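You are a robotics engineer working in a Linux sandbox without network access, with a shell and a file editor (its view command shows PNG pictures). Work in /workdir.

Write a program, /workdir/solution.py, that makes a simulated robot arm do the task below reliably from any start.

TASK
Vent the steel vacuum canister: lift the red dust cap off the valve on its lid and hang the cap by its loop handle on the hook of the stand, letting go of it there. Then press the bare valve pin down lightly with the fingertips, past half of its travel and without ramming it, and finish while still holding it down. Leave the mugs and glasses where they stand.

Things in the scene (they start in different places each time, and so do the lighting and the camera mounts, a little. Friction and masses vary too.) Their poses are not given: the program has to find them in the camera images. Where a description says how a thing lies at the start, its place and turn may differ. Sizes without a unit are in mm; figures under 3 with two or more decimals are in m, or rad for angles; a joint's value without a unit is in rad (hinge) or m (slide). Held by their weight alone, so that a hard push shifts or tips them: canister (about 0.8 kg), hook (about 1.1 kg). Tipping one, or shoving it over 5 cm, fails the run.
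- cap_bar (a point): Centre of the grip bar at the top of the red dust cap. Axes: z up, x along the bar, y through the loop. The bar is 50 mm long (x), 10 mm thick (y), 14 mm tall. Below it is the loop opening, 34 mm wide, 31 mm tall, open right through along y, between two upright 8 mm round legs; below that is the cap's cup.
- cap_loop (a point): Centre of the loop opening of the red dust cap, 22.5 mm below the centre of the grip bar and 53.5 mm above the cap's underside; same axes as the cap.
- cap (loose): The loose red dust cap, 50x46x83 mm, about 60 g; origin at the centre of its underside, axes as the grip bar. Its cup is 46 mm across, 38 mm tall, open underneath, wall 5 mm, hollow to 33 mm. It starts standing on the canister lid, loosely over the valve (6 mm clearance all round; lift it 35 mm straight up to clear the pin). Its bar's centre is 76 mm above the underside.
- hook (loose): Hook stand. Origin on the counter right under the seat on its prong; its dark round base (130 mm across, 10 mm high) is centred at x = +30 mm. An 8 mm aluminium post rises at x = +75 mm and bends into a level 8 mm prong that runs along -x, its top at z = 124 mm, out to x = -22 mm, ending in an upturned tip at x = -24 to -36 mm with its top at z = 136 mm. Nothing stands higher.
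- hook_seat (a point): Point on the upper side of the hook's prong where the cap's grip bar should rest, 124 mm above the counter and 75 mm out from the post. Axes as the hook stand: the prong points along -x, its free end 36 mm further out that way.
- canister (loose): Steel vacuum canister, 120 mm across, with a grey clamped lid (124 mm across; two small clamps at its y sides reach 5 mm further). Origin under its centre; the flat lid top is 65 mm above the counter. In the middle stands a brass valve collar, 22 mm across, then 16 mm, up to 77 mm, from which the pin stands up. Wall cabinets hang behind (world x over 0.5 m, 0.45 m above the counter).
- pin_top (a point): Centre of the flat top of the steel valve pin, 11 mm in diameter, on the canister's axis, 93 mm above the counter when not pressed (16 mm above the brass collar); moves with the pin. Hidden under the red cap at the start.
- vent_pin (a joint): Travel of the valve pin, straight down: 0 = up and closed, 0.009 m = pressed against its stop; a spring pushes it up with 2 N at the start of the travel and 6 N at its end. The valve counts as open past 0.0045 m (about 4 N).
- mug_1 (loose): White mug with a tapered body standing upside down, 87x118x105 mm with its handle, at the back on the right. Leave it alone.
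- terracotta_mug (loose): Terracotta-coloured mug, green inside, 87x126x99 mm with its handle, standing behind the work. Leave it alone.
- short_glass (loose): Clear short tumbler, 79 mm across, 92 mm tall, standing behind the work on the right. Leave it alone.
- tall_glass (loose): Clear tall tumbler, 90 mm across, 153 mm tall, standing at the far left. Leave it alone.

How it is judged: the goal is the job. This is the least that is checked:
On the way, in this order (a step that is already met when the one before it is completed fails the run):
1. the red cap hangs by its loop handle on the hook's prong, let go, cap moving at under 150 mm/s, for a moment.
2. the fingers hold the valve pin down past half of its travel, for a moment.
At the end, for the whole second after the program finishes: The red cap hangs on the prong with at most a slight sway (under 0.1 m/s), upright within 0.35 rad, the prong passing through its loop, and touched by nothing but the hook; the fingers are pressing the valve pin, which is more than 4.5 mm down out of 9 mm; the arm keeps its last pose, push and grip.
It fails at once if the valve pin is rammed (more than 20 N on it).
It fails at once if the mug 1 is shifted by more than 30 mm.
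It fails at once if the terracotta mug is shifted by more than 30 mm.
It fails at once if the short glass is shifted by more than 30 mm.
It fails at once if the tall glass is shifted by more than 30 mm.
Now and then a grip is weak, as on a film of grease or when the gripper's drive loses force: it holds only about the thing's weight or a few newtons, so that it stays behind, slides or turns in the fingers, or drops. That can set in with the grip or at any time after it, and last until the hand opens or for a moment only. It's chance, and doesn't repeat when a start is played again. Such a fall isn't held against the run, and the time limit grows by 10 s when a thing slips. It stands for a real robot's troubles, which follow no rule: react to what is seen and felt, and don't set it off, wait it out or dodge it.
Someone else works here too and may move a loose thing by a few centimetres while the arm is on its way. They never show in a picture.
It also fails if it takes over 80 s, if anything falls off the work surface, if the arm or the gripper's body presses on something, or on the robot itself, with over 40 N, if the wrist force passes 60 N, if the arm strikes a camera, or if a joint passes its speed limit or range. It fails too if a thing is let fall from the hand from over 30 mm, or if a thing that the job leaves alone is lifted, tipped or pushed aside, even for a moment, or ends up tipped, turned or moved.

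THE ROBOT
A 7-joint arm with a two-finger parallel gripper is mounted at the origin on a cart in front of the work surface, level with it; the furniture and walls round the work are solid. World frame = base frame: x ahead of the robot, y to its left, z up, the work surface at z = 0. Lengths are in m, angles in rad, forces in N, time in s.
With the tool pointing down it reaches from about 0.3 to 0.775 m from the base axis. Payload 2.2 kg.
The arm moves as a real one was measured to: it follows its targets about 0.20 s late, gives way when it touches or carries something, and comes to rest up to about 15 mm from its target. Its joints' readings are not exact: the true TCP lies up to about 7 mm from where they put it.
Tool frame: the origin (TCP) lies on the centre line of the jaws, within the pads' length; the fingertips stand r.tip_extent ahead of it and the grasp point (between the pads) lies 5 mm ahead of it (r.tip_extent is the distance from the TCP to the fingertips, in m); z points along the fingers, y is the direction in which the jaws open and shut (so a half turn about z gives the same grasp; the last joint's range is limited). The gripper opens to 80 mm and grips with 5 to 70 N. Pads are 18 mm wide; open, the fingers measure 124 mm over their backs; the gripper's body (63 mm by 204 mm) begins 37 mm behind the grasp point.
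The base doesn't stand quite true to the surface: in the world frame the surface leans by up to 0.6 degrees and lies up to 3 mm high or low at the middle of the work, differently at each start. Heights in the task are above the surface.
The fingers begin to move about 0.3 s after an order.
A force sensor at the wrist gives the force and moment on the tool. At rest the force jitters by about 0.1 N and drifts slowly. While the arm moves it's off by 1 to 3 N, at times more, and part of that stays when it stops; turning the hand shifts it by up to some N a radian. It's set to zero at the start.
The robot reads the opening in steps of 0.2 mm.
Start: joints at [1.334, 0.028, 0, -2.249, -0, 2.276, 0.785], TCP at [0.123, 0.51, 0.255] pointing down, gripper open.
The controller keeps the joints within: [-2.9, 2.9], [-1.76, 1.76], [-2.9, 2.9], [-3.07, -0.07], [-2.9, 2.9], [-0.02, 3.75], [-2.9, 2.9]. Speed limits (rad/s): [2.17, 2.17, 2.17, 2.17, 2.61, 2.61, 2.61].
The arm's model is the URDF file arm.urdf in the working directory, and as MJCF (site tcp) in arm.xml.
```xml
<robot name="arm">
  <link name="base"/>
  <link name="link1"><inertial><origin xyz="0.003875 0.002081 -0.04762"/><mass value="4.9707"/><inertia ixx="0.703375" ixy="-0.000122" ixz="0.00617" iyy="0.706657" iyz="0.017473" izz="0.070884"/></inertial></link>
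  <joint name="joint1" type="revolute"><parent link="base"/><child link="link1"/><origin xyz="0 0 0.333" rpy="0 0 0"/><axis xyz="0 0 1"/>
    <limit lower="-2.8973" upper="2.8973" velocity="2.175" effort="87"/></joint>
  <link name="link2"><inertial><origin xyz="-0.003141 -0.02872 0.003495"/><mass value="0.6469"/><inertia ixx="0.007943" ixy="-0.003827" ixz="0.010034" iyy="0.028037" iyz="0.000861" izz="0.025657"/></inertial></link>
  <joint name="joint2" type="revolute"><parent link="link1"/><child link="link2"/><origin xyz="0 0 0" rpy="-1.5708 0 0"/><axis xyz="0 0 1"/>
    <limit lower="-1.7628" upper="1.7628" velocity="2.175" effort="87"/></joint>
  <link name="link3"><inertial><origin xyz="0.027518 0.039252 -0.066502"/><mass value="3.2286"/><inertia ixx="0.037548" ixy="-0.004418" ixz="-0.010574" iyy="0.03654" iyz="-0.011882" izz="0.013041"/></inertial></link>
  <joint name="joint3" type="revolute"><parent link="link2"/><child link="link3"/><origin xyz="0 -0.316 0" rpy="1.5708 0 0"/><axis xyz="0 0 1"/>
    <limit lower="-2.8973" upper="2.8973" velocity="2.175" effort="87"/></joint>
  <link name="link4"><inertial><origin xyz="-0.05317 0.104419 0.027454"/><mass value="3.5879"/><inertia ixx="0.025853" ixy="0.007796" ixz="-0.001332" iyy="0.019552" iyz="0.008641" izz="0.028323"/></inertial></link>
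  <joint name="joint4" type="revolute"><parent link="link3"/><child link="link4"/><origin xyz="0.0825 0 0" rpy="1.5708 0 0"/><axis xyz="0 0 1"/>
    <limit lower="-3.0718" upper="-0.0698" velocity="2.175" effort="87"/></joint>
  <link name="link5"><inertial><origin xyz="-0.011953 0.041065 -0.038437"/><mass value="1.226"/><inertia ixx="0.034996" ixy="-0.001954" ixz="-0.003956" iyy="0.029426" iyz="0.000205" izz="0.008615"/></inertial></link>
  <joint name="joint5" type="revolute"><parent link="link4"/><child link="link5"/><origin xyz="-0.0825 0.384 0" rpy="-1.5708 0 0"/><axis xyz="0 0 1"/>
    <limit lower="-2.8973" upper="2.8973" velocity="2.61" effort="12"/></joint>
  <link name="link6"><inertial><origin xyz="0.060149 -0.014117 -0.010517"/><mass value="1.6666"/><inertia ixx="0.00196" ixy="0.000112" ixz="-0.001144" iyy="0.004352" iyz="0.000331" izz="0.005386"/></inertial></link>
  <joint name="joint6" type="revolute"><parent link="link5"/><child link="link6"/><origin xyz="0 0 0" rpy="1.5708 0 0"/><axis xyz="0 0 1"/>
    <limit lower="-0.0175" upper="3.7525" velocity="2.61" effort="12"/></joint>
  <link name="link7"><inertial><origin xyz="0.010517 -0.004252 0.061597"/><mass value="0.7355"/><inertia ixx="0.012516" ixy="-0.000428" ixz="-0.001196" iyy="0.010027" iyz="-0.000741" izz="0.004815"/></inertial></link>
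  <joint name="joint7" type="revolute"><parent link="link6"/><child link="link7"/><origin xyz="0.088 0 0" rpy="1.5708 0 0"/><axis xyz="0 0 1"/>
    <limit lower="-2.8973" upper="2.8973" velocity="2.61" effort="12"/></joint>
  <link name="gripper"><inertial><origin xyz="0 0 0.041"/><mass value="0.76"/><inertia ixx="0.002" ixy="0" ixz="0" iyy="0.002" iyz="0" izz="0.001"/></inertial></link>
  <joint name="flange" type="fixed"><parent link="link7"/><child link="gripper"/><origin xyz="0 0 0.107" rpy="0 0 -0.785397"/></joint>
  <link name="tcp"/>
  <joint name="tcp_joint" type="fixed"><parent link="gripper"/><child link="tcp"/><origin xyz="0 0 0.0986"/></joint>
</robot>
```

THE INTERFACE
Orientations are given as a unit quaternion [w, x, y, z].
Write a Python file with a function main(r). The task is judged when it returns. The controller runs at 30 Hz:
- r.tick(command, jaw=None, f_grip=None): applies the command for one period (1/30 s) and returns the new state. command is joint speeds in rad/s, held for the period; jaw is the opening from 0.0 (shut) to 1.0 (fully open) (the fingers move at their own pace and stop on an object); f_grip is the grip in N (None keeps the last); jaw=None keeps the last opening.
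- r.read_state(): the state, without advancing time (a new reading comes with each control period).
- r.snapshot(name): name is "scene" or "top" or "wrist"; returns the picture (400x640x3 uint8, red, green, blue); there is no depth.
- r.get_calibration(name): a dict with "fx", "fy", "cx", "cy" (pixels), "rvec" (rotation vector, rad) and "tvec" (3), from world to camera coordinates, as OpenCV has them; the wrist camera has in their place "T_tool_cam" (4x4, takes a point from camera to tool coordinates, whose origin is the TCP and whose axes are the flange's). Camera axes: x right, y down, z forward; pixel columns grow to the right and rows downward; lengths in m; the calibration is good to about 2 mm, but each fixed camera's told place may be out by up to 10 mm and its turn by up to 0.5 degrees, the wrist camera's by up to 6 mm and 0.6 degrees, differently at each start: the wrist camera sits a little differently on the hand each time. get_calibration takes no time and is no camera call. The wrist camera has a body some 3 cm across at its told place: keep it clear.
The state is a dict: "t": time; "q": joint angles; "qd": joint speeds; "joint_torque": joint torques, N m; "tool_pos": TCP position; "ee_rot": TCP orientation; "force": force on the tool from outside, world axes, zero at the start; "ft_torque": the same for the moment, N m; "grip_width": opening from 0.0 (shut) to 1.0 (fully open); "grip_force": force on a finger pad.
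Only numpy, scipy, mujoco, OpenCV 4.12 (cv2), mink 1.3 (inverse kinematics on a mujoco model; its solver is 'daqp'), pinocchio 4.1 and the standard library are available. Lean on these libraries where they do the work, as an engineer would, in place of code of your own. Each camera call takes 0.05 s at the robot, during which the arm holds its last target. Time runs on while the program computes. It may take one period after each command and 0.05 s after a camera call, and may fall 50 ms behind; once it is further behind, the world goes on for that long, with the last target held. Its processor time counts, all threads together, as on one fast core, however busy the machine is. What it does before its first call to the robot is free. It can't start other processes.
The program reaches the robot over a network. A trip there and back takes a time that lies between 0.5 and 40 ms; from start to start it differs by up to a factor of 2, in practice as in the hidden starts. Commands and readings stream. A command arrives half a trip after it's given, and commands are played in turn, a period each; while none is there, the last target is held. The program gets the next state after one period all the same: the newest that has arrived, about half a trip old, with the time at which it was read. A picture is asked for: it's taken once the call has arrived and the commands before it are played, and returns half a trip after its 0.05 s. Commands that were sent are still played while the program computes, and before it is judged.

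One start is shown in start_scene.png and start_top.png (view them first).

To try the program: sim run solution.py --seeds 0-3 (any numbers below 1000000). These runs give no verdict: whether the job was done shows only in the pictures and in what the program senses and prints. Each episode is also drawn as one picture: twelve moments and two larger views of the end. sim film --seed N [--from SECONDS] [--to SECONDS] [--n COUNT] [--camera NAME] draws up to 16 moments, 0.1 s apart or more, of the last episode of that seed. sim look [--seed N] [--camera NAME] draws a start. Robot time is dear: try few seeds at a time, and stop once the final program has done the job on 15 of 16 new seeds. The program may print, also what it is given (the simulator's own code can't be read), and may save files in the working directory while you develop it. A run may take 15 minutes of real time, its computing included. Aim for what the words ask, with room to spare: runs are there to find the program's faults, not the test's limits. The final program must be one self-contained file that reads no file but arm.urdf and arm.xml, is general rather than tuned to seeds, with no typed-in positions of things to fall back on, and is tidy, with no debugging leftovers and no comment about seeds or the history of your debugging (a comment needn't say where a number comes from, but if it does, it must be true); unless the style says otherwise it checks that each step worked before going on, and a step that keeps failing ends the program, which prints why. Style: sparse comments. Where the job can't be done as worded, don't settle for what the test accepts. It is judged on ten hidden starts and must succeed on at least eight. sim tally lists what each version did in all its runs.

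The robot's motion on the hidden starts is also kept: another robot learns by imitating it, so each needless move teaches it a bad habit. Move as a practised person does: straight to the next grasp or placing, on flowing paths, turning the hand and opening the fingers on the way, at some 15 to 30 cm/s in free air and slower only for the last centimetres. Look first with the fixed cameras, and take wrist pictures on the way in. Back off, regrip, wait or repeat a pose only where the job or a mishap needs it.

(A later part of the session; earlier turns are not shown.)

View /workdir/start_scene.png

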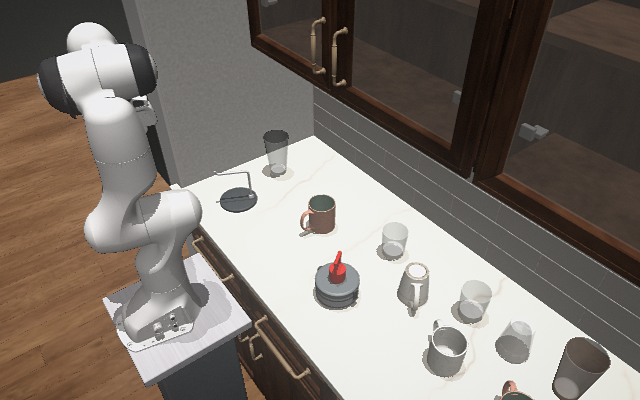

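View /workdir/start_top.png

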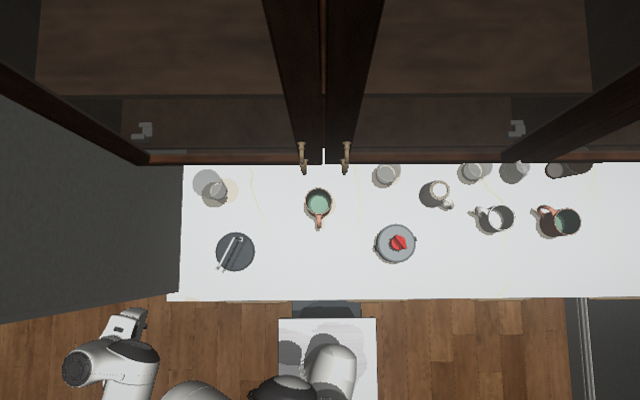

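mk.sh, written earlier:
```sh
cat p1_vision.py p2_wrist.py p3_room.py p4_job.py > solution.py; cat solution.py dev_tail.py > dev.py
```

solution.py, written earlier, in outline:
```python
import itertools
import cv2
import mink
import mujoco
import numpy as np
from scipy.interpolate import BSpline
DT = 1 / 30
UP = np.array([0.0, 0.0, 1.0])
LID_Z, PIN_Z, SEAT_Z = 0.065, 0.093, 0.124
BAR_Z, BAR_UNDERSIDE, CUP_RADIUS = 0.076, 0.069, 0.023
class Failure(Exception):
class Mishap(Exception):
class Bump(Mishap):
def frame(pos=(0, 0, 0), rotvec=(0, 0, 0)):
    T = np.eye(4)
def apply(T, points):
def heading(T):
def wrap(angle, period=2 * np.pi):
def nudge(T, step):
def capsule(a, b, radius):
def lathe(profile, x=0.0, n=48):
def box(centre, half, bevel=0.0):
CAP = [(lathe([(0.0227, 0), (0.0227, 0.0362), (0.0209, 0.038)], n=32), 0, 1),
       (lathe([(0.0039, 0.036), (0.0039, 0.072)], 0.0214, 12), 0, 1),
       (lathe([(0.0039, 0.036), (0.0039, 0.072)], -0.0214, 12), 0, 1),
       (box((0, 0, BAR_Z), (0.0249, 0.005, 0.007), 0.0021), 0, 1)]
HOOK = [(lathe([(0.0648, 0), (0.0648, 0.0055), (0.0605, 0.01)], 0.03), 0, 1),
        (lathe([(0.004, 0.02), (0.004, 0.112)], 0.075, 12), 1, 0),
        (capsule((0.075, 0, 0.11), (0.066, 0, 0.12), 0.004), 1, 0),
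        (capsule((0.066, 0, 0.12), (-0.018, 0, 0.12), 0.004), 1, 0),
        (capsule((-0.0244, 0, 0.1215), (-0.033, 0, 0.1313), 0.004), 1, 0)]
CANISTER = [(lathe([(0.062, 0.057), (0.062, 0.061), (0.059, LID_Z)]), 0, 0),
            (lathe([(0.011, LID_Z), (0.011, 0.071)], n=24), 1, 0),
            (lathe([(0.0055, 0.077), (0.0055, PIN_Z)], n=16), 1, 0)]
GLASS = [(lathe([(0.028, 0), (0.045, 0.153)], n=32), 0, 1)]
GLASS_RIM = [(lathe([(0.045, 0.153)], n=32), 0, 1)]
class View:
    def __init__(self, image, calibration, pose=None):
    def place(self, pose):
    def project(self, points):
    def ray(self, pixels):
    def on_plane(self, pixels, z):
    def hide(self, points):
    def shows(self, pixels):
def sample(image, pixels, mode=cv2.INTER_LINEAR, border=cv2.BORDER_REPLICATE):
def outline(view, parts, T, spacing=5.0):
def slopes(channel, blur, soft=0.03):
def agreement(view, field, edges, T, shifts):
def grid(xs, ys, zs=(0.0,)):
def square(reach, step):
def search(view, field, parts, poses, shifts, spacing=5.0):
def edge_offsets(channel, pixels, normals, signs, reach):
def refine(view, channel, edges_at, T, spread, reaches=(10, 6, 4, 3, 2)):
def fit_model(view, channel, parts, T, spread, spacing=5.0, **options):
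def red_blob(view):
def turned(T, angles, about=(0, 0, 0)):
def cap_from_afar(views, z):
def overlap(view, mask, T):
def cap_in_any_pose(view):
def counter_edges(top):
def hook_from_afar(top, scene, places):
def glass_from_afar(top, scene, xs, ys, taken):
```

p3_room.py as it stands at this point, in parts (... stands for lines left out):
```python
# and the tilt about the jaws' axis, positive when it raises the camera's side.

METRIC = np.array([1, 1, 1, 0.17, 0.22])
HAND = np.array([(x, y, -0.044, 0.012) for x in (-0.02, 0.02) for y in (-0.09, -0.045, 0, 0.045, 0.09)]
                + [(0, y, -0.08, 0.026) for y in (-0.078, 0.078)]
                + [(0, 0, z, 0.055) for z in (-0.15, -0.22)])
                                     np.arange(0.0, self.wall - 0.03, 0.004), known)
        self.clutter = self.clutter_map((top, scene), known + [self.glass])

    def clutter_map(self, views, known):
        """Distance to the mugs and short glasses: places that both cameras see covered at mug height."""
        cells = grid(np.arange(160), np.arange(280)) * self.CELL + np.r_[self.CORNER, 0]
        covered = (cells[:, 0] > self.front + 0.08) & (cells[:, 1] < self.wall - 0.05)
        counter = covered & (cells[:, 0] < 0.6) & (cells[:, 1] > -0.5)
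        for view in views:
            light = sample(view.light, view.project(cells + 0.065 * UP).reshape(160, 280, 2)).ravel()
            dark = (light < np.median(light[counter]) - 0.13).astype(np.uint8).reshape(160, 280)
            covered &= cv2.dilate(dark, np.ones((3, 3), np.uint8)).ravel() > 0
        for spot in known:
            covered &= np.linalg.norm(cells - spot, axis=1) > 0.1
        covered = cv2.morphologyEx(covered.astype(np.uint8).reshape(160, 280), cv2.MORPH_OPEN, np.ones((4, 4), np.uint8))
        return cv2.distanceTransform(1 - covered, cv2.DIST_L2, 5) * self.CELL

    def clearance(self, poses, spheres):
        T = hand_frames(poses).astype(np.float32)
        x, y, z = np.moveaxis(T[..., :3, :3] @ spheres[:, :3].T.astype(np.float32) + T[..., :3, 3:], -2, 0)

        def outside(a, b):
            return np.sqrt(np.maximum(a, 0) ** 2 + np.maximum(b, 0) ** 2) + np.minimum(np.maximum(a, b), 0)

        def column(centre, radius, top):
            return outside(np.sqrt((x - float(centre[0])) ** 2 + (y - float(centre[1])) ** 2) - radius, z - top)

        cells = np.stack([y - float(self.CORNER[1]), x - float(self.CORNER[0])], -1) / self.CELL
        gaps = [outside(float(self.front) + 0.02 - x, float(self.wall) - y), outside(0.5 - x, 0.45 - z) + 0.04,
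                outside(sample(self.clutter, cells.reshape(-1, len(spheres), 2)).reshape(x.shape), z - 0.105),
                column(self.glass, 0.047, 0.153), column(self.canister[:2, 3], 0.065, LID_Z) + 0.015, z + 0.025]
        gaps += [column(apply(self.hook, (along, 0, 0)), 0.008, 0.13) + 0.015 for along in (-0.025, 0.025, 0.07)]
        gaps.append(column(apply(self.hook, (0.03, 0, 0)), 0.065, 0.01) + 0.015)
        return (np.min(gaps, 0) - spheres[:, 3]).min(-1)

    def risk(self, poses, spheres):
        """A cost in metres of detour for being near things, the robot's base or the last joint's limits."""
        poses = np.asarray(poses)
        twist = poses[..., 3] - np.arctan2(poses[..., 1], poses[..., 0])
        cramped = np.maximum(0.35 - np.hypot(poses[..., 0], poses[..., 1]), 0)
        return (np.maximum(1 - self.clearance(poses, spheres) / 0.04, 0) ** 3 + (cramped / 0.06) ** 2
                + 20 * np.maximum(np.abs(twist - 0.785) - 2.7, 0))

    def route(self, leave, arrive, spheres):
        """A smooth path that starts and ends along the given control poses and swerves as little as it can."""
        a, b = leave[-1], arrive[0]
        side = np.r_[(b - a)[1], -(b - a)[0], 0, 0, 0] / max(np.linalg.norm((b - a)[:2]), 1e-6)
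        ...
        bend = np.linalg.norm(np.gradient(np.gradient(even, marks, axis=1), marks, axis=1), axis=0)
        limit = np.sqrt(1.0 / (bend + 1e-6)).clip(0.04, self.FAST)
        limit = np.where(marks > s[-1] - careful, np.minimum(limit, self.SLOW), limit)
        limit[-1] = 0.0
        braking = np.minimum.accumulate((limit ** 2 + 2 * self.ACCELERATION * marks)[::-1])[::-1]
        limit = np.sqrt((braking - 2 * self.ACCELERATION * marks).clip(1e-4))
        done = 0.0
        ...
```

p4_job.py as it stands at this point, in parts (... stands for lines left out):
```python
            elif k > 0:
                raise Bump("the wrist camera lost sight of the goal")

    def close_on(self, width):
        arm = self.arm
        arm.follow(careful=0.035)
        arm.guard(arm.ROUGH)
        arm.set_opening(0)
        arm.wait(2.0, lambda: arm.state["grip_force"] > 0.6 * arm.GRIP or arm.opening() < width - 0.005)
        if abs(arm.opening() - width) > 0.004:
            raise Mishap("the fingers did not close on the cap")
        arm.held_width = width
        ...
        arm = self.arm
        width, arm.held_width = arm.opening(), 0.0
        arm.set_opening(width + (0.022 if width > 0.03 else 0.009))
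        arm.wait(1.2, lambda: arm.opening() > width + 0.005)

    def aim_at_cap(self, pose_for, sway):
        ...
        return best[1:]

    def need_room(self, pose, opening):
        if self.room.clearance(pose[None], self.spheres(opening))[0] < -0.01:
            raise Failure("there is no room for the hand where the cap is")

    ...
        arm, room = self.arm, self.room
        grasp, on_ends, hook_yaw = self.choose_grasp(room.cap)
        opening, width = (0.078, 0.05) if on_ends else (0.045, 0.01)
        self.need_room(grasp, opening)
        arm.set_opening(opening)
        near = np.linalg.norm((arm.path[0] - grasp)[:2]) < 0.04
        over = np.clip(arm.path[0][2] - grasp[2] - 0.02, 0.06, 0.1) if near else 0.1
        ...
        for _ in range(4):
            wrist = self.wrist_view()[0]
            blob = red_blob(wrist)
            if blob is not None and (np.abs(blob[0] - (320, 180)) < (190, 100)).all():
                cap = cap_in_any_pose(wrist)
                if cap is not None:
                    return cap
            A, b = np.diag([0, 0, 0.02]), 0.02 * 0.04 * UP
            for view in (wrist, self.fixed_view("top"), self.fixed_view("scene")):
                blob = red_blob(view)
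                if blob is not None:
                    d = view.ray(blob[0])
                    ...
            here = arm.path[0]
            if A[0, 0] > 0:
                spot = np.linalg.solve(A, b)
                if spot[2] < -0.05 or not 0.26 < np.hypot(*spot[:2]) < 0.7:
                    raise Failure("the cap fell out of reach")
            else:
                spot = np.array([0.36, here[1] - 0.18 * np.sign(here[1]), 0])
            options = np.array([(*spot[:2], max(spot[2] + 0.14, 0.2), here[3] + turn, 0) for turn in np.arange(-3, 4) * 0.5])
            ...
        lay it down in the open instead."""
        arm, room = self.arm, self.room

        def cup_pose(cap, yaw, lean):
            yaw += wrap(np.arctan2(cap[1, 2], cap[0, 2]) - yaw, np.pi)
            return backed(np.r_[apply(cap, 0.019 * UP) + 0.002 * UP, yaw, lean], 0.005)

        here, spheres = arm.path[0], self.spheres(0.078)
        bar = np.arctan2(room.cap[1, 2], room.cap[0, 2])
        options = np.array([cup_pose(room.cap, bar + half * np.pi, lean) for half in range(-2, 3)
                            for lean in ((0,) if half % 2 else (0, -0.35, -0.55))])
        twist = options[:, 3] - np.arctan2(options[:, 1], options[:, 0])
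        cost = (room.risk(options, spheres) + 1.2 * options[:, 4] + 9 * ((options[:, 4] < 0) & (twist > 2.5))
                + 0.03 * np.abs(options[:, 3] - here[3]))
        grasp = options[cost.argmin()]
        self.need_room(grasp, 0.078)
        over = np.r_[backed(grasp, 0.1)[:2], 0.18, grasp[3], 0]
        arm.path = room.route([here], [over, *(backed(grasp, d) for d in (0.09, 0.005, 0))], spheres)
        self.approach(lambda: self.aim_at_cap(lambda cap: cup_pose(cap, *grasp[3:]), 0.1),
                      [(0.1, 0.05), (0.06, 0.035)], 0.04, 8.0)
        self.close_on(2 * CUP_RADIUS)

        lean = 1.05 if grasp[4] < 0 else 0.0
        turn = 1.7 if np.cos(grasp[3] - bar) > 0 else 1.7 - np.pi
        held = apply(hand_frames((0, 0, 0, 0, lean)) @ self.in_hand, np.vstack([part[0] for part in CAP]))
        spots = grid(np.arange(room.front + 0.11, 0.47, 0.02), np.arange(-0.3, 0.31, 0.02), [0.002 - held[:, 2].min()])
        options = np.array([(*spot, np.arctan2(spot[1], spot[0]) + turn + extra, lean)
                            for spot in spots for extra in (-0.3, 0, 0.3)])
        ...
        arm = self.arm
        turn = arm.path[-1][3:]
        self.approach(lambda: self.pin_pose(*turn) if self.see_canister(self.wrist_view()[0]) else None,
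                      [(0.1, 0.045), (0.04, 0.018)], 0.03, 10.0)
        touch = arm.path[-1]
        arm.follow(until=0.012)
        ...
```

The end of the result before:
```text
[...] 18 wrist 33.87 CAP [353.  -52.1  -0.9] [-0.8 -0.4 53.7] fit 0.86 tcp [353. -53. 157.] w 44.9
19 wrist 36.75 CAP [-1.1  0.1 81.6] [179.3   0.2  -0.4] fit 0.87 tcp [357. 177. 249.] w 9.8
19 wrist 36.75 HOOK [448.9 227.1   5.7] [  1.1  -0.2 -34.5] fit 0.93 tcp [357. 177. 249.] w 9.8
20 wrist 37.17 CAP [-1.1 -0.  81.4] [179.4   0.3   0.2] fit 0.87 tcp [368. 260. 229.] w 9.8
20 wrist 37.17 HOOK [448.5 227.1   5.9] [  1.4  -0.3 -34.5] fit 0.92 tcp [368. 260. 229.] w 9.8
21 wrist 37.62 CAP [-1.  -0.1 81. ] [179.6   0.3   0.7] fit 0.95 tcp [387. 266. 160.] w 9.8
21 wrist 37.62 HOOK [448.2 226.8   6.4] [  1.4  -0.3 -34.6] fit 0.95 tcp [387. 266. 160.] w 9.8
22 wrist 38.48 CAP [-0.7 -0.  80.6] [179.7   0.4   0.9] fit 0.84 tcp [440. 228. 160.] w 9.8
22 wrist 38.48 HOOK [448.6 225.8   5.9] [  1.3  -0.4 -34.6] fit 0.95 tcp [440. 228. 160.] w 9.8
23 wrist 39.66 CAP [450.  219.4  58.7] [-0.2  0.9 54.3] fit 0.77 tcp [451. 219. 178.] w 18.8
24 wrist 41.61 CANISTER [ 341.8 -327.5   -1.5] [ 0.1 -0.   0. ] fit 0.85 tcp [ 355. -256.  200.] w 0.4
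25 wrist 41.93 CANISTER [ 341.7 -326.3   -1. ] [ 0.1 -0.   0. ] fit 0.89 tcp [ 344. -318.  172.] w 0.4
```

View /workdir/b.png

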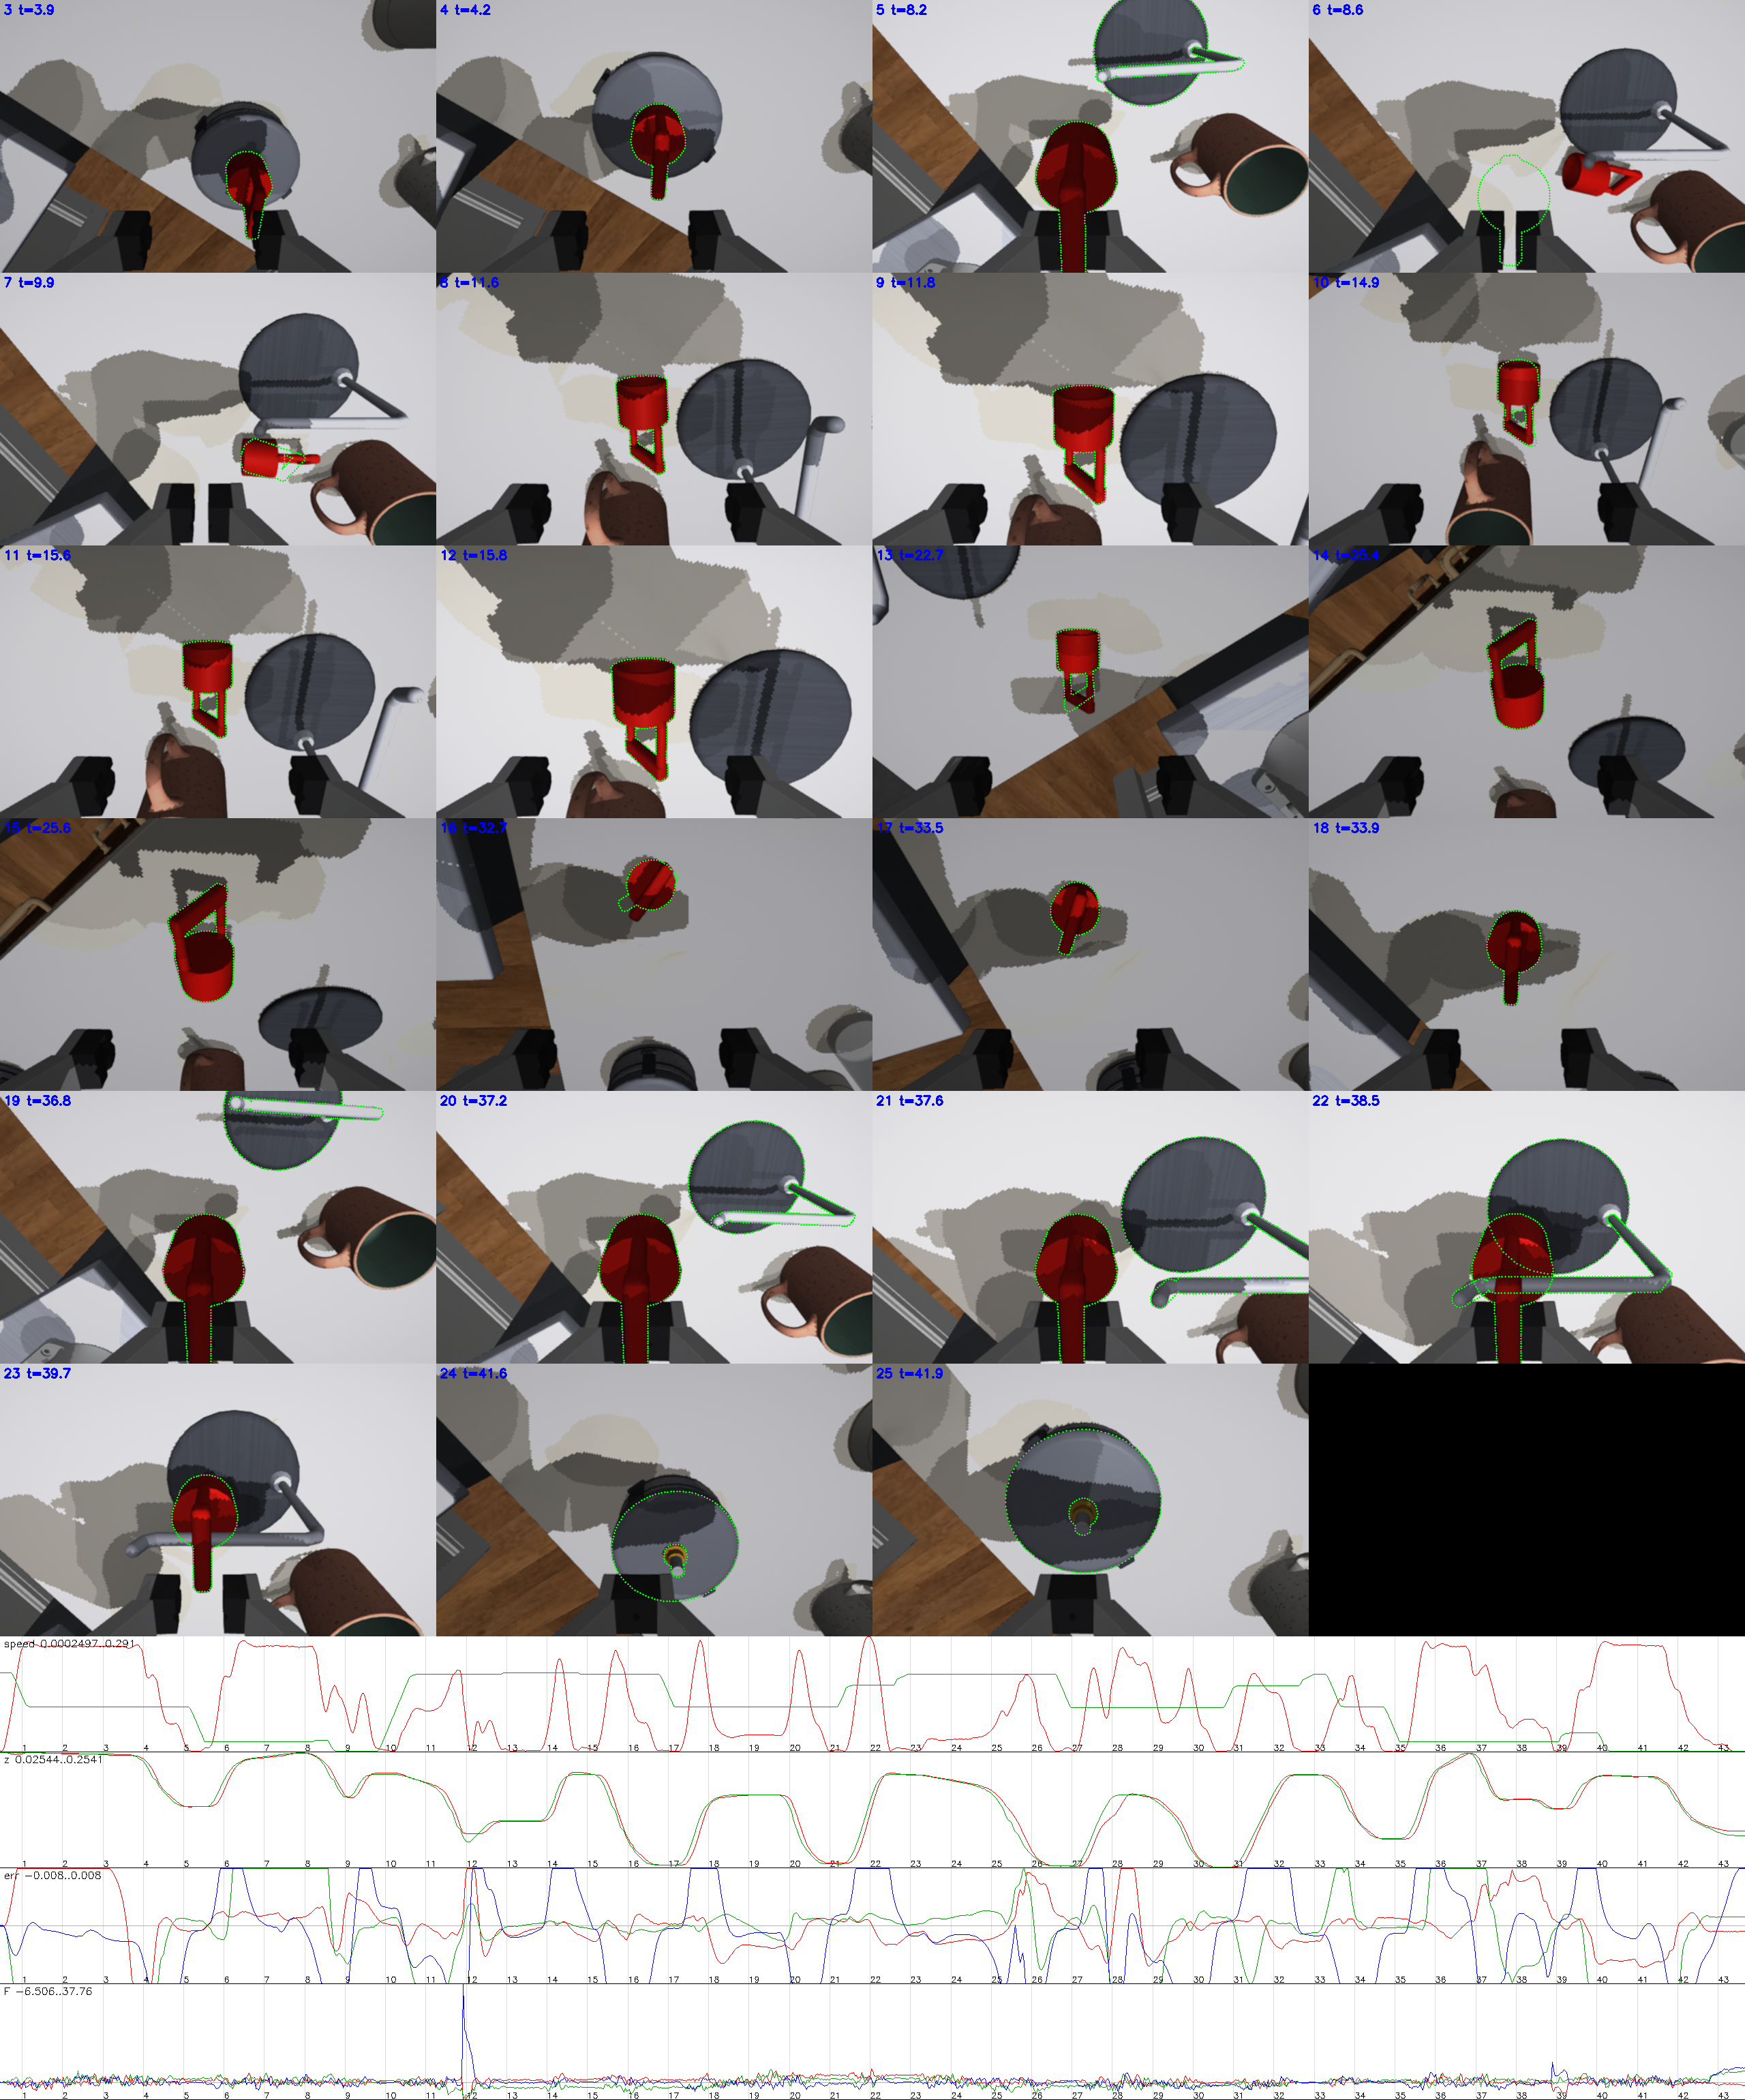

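```bash
cd /workdir; python - <<'E'
s=open('p3_room.py').read()
s=s.replace("for y in (-0.09, -0.045, 0, 0.045, 0.09)]","for y in np.linspace(-0.09, 0.09, 9)]")
a=s.index("    def clutter_map");b=s.index("    def risk")
s=s[:a]+'''    def clutter_map(self, views, known):
        """Distance to the mugs and short glasses: places that both cameras see covered at mug height,
        unless they agree that it is only a shadow on the counter."""
        cells = (grid(np.arange(160), np.arange(280)) * self.CELL + np.r_[self.CORNER, 0]).reshape(160, 280, 3)
        covered = (cells[..., 0] > self.front + 0.08) & (cells[..., 1] < self.wall - 0.05)
        counter = covered & (cells[..., 0] < 0.6) & (cells[..., 1] > -0.5)
        shades = []
        for view in views:
            low, high = (sample(view.light, view.project(cells + z * UP)) for z in (0, 0.065))
            bare = np.median(low[counter])
            covered &= cv2.dilate((high < bare - 0.13).astype(np.uint8), np.ones((3, 3), np.uint8)) > 0
            shades.append(bare - low)
        covered &= (np.abs(shades[0] - shades[1]) > 0.12) | (shades[0] < 0.25) | (shades[0] > 0.9)
        for spot in known:
            covered &= np.linalg.norm(cells - spot, axis=2) > 0.1
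        covered = cv2.morphologyEx(covered.astype(np.uint8), cv2.MORPH_OPEN, np.ones((4, 4), np.uint8))
        return cv2.distanceTransform(1 - covered, cv2.DIST_L2, 5) * self.CELL

    def clearance(self, poses, spheres, slack=0.0):
        """Least gap round the hand's spheres; `slack` is added for the things that it works on."""
        T = hand_frames(poses)
        x, y, z = np.moveaxis(T[..., :3, :3] @ spheres[:, :3].T + T[..., :3, 3:], -2, 0)

        def outside(a, b):
            return np.sqrt(np.maximum(a, 0) ** 2 + np.maximum(b, 0) ** 2) + np.minimum(np.maximum(a, b), 0)

        def column(centre, radius, top):
            return outside(np.sqrt((x - centre[0]) ** 2 + (y - centre[1]) ** 2) - radius, z - top)

        seat, prong = self.hook[:2, 3], self.hook[:2, 0]
        along = ((x - seat[0]) * prong[0] + (y - seat[1]) * prong[1]).clip(-0.033, 0.075)
        cells = np.stack([y - self.CORNER[1], x - self.CORNER[0]], -1) / self.CELL
        gaps = [outside(self.front + 0.02 - x, self.wall - y), outside(0.5 - x, 0.45 - z) + 0.04, z + 0.025,
                outside(sample(self.clutter, cells.reshape(-1, len(spheres), 2)).reshape(x.shape), z - 0.105),
                column(self.glass, 0.047, 0.153),
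                column(self.canister[:2, 3], 0.065, LID_Z) + slack,
                column(self.canister[:2, 3], 0.008, PIN_Z) + 2 * slack,
                column(seat + 0.03 * prong, 0.065, 0.01) + slack,
                column((seat[0] + along * prong[0], seat[1] + along * prong[1]), 0.005, 0.136) + slack]
        return (np.min(gaps, 0) - spheres[:, 3]).min(-1)

'''+s[b:]
s=s.replace("self.clearance(poses, spheres) / 0.04","self.clearance(poses, spheres, 0.015) / 0.04")
s=s.replace("        limit[-1] = 0.0\n","        if careful:\n            limit[marks > s[-1] - 0.005] = 0.035\n        limit[-1] = 0.0\n")
open('p3_room.py','w').write(s)
s=open('p4_job.py').read()
s=s.replace('''    def close_on(self, width):
        arm = self.arm
        arm.follow(careful=0.035)
        arm.guard(arm.ROUGH)
        arm.set_opening(0)
''','''    def close_on(self, width, skew=0.0):
        arm = self.arm
        arm.follow(until=0.006, careful=0.035)
        arm.set_opening(0)
        arm.follow()
        arm.guard(arm.ROUGH)
''').replace("if abs(arm.opening() - width) > 0.004:","if not -0.004 < arm.opening() - width < 0.004 + 0.04 * skew:")
s=s.replace("arm.opening() > width + 0.005)","arm.opening() > width + 0.002)")
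s=s.replace('''self.spheres(opening))[0] < -0.01:''','''self.spheres(opening))[0] < -0.003:''')
s=s.replace("        self.need_room(grasp, opening)\n","        if room.cap[2, 3] < 0.04:\n            self.need_room(grasp, opening)\n")
s=s.replace('''            if blob is not None and (np.abs(blob[0] - (320, 180)) < (190, 100)).all():
                cap = cap_in_any_pose(wrist)
                if cap is not None:
                    return cap
''','''            if blob is not None and (np.abs(blob[0] - (320, 180)) < (190, 100)).all():
                cap = cap_in_any_pose(wrist)
                if cap is not None:
                    if wrist.shows(wrist.project(self.room.hook[None, :3, 3]))[0]:
                        self.see_hook(wrist, wide=True)
                    return cap
''')
s=s.replace('''not 0.26 < np.hypot(*spot[:2]) < 0.7:
                    raise Failure("the cap fell out of reach")
''','''not 0.23 < np.hypot(*spot[:2]) < 0.7:
                    raise Failure("the cap fell out of reach")
                spot[:2] *= max(1, 0.31 / np.hypot(*spot[:2]))
''')
a=s.index("        def cup_pose");b=s.index("        lean = 1.05")
s=s[:a]+'''        def cup_pose(cap, yaw, lean):
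            return backed(np.r_[apply(cap, 0.019 * UP) + 0.003 * UP, yaw, lean], 0.005)

        here, spheres = arm.path[0], self.spheres(0.074)
        bar = np.arctan2(room.cap[1, 2], room.cap[0, 2])
        ways = [(half * np.pi, skew, 0) for half in range(-2, 3) for skew in (0, -0.3, 0.3, -0.6, 0.6)]
        ways = np.array(ways + [(half * np.pi, 0, lean) for half in (-2, 0, 2) for lean in (-0.35, -0.55)])
        options = np.array([cup_pose(room.cap, bar + half + skew, lean) for half, skew, lean in ways])
        twist = options[:, 3] - np.arctan2(options[:, 1], options[:, 0])
        unfit = ((room.clearance(options, spheres) < 0.004)
                 | (options[:, 4] < 0) & ((twist > 2.5) | (np.hypot(*options[:, :2].T) < 0.31)))
        cost = (room.risk(options, spheres) + 5 * unfit + 1.2 * ways[:, 2] + 0.5 * np.abs(ways[:, 1])
                + 0.03 * np.abs(options[:, 3] - here[3]))
        grasp, skew = options[cost.argmin()], abs(ways[cost.argmin(), 1])
        self.need_room(grasp, 0.074)
        arm.set_opening(0.074)
        over = np.r_[backed(grasp, 0.1)[:2], 0.18, grasp[3], 0]
        arm.path = room.route([here], [over, *(backed(grasp, d) for d in (0.09, 0.005, 0))], spheres)
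        self.approach(lambda: self.aim_at_cap(lambda cap: cup_pose(cap, *grasp[3:]), 0.1),
                      [(0.1, 0.05), (0.06, 0.035)], 0.11, 7.0)
        self.close_on(2 * CUP_RADIUS, skew)

'''+s[b:]
s=s.replace("        arm.follow(until=0.006, careful=0.035)","        arm.follow(until=0.006, careful=0.06)")
s=s.replace("[(0.1, 0.045), (0.04, 0.018)], 0.03, 10.0)","[(0.1, 0.045), (0.033, 0.016)], 0.035, 10.0)")
open('p4_job.py','w').write(s)
E
sh mk.sh; cat > t11.py <<'E'
from solution import *
import pickle,glob,os
Ds=[pickle.load(open(f,'rb')) for f in sorted(glob.glob('d/p*.pkl'))][:14]
for f in sorted(glob.glob('d/r*.pkl'),key=os.path.getmtime)[-6:]:
    L=pickle.load(open(f,'rb'));Ds.append(dict(top=L['pics'][0][1],scene=L['pics'][1][1],ctop=L['cal']['top'],cscene=L['cal']['scene']))
out=[]
for D in Ds:
    top=View(D['top'],D['ctop']);ro=Room(top,View(D['scene'],D['cscene']));im=cv2.resize(D['top'],None,fx=2,fy=2)
    for p in top.project(np.c_[np.argwhere(ro.clutter==0)*ro.CELL+ro.CORNER,np.full((ro.clutter==0).sum(),.065)]):cv2.circle(im,tuple((p*2).astype(int)),1,(0,80,255))
    cv2.circle(im,tuple((top.project(ro.glass+.153*UP)*2).astype(int)),31,(0,200,0));out.append(im[300:600,350:1020])
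cv2.imwrite('a.png',np.vstack([np.hstack(out[i:i+4]) for i in range(0,20,4)])[...,::-1])
E
python t11.py; python t7.py >t7.out; cut -c1-140 t7.out; python t11.py
```

View /workdir/a.png

```text
0 [0.572 0.398] [0.4  0.26 0.14 1.57 0.  ] True -0.56 clear 0.054 0.015 zmax 0.254 0.251 [0.341 0.019 0.005 0.009]
1 [0.592 0.284] [ 0.43 -0.2   0.14  1.57  0.  ] True -0.42 clear 0.023 0.015 zmax 0.254 0.243 [0.326 0.019 0.004 0.008]
2 [0.568 0.344] [ 0.46 -0.21  0.14  2.2   0.  ] True -0.07 clear 0.028 0.015 zmax 0.254 0.247 [0.33  0.019 0.004 0.008]
3 [0.582 0.392] [0.43 0.18 0.14 1.57 0.  ] True 0.28 clear 0.025 0.015 zmax 0.254 0.243 [0.322 0.02  0.004 0.009]
4 [0.56  0.342] [ 0.3  -0.29  0.14  1.47  0.  ] True -0.56 clear 0.054 0.015 zmax 0.254 0.247 [0.32  0.019 0.005 0.013]
5 [0.586 0.344] [0.42 0.18 0.14 1.15 0.  ] True -0.42 clear 0.054 0.015 zmax 0.254 0.243 [0.321 0.019 0.004 0.008]
6 [0.568 0.304] [0.42 0.35 0.14 0.84 0.  ] True -0.21 clear 0.029 0.015 zmax 0.254 0.243 [0.319 0.019 0.005 0.008]
7 [0.604 0.37 ] [ 0.36 -0.23  0.14  1.26  0.  ] True 0.49 clear 0.038 0.015 zmax 0.254 0.243 [0.314 0.019 0.005 0.008]
8 [0.556 0.332] [ 0.44 -0.28  0.14  0.84  0.  ] True 0.42 clear 0.034 0.015 zmax 0.254 0.251 [0.323 0.019 0.004 0.009]
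9 [0.57  0.328] [0.39 0.33 0.14 1.78 0.  ] True -0.14 clear 0.041 0.015 zmax 0.254 0.243 [0.318 0.019 0.005 0.009]
10 [0.602 0.342] [0.38 0.2  0.14 1.57 0.  ] True 0.42 clear 0.027 0.015 zmax 0.254 0.247 [0.315 0.019 0.005 0.008]
11 [0.548 0.33 ] [0.29 0.33 0.14 1.47 0.  ] True -0.42 clear 0.044 0.015 zmax 0.254 0.247 [0.318 0.019 0.005 0.008]
12 [0.584 0.342] [ 0.46 -0.38  0.14  1.15  0.  ] True -0.42 clear 0.013 0.015 zmax 0.254 0.247 [0.31  0.019 0.005 0.008]
13 [0.588 0.348] [ 0.39 -0.31  0.14  0.94  0.  ] True -0.56 clear 0.033 0.015 zmax 0.254 0.247 [0.314 0.019 0.005 0.009]
14 [0.596 0.34 ] [ 0.34 -0.3   0.14  2.09  0.  ] True 0.28 clear 0.054 0.015 zmax 0.254 0.243 [0.32  0.019 0.005 0.008]
15 [0.58  0.366] [0.36 0.23 0.14 1.05 0.  ] True -0.14 clear 0.023 0.015 zmax 0.254 0.247 [0.321 0.019 0.004 0.008]
16 [0.416 0.186] [ 0.38 -0.39  0.15 -0.42  0.  ] False -1.15 clear 0.039 0.015 zmax 0.254 0.305 [0.316 0.019 0.005 0.009]
17 [0.582 0.368] [0.46 0.26 0.14 1.15 0.  ] True 0.14 clear 0.023 0.015 zmax 0.254 0.247 [0.331 0.019 0.004 0.008]
18 [0.476 0.214] [ 0.42 -0.22  0.15  0.    0.3 ] False 1.64 clear 0.05 0.015 zmax 0.254 0.248 [0.315 0.019 0.005 0.01 ]
19 [0.544 0.314] [ 0.46 -0.21  0.14  1.36  0.  ] True 0.07 clear 0.023 0.015 zmax 0.254 0.247 [0.306 0.019 0.005 0.008]
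```

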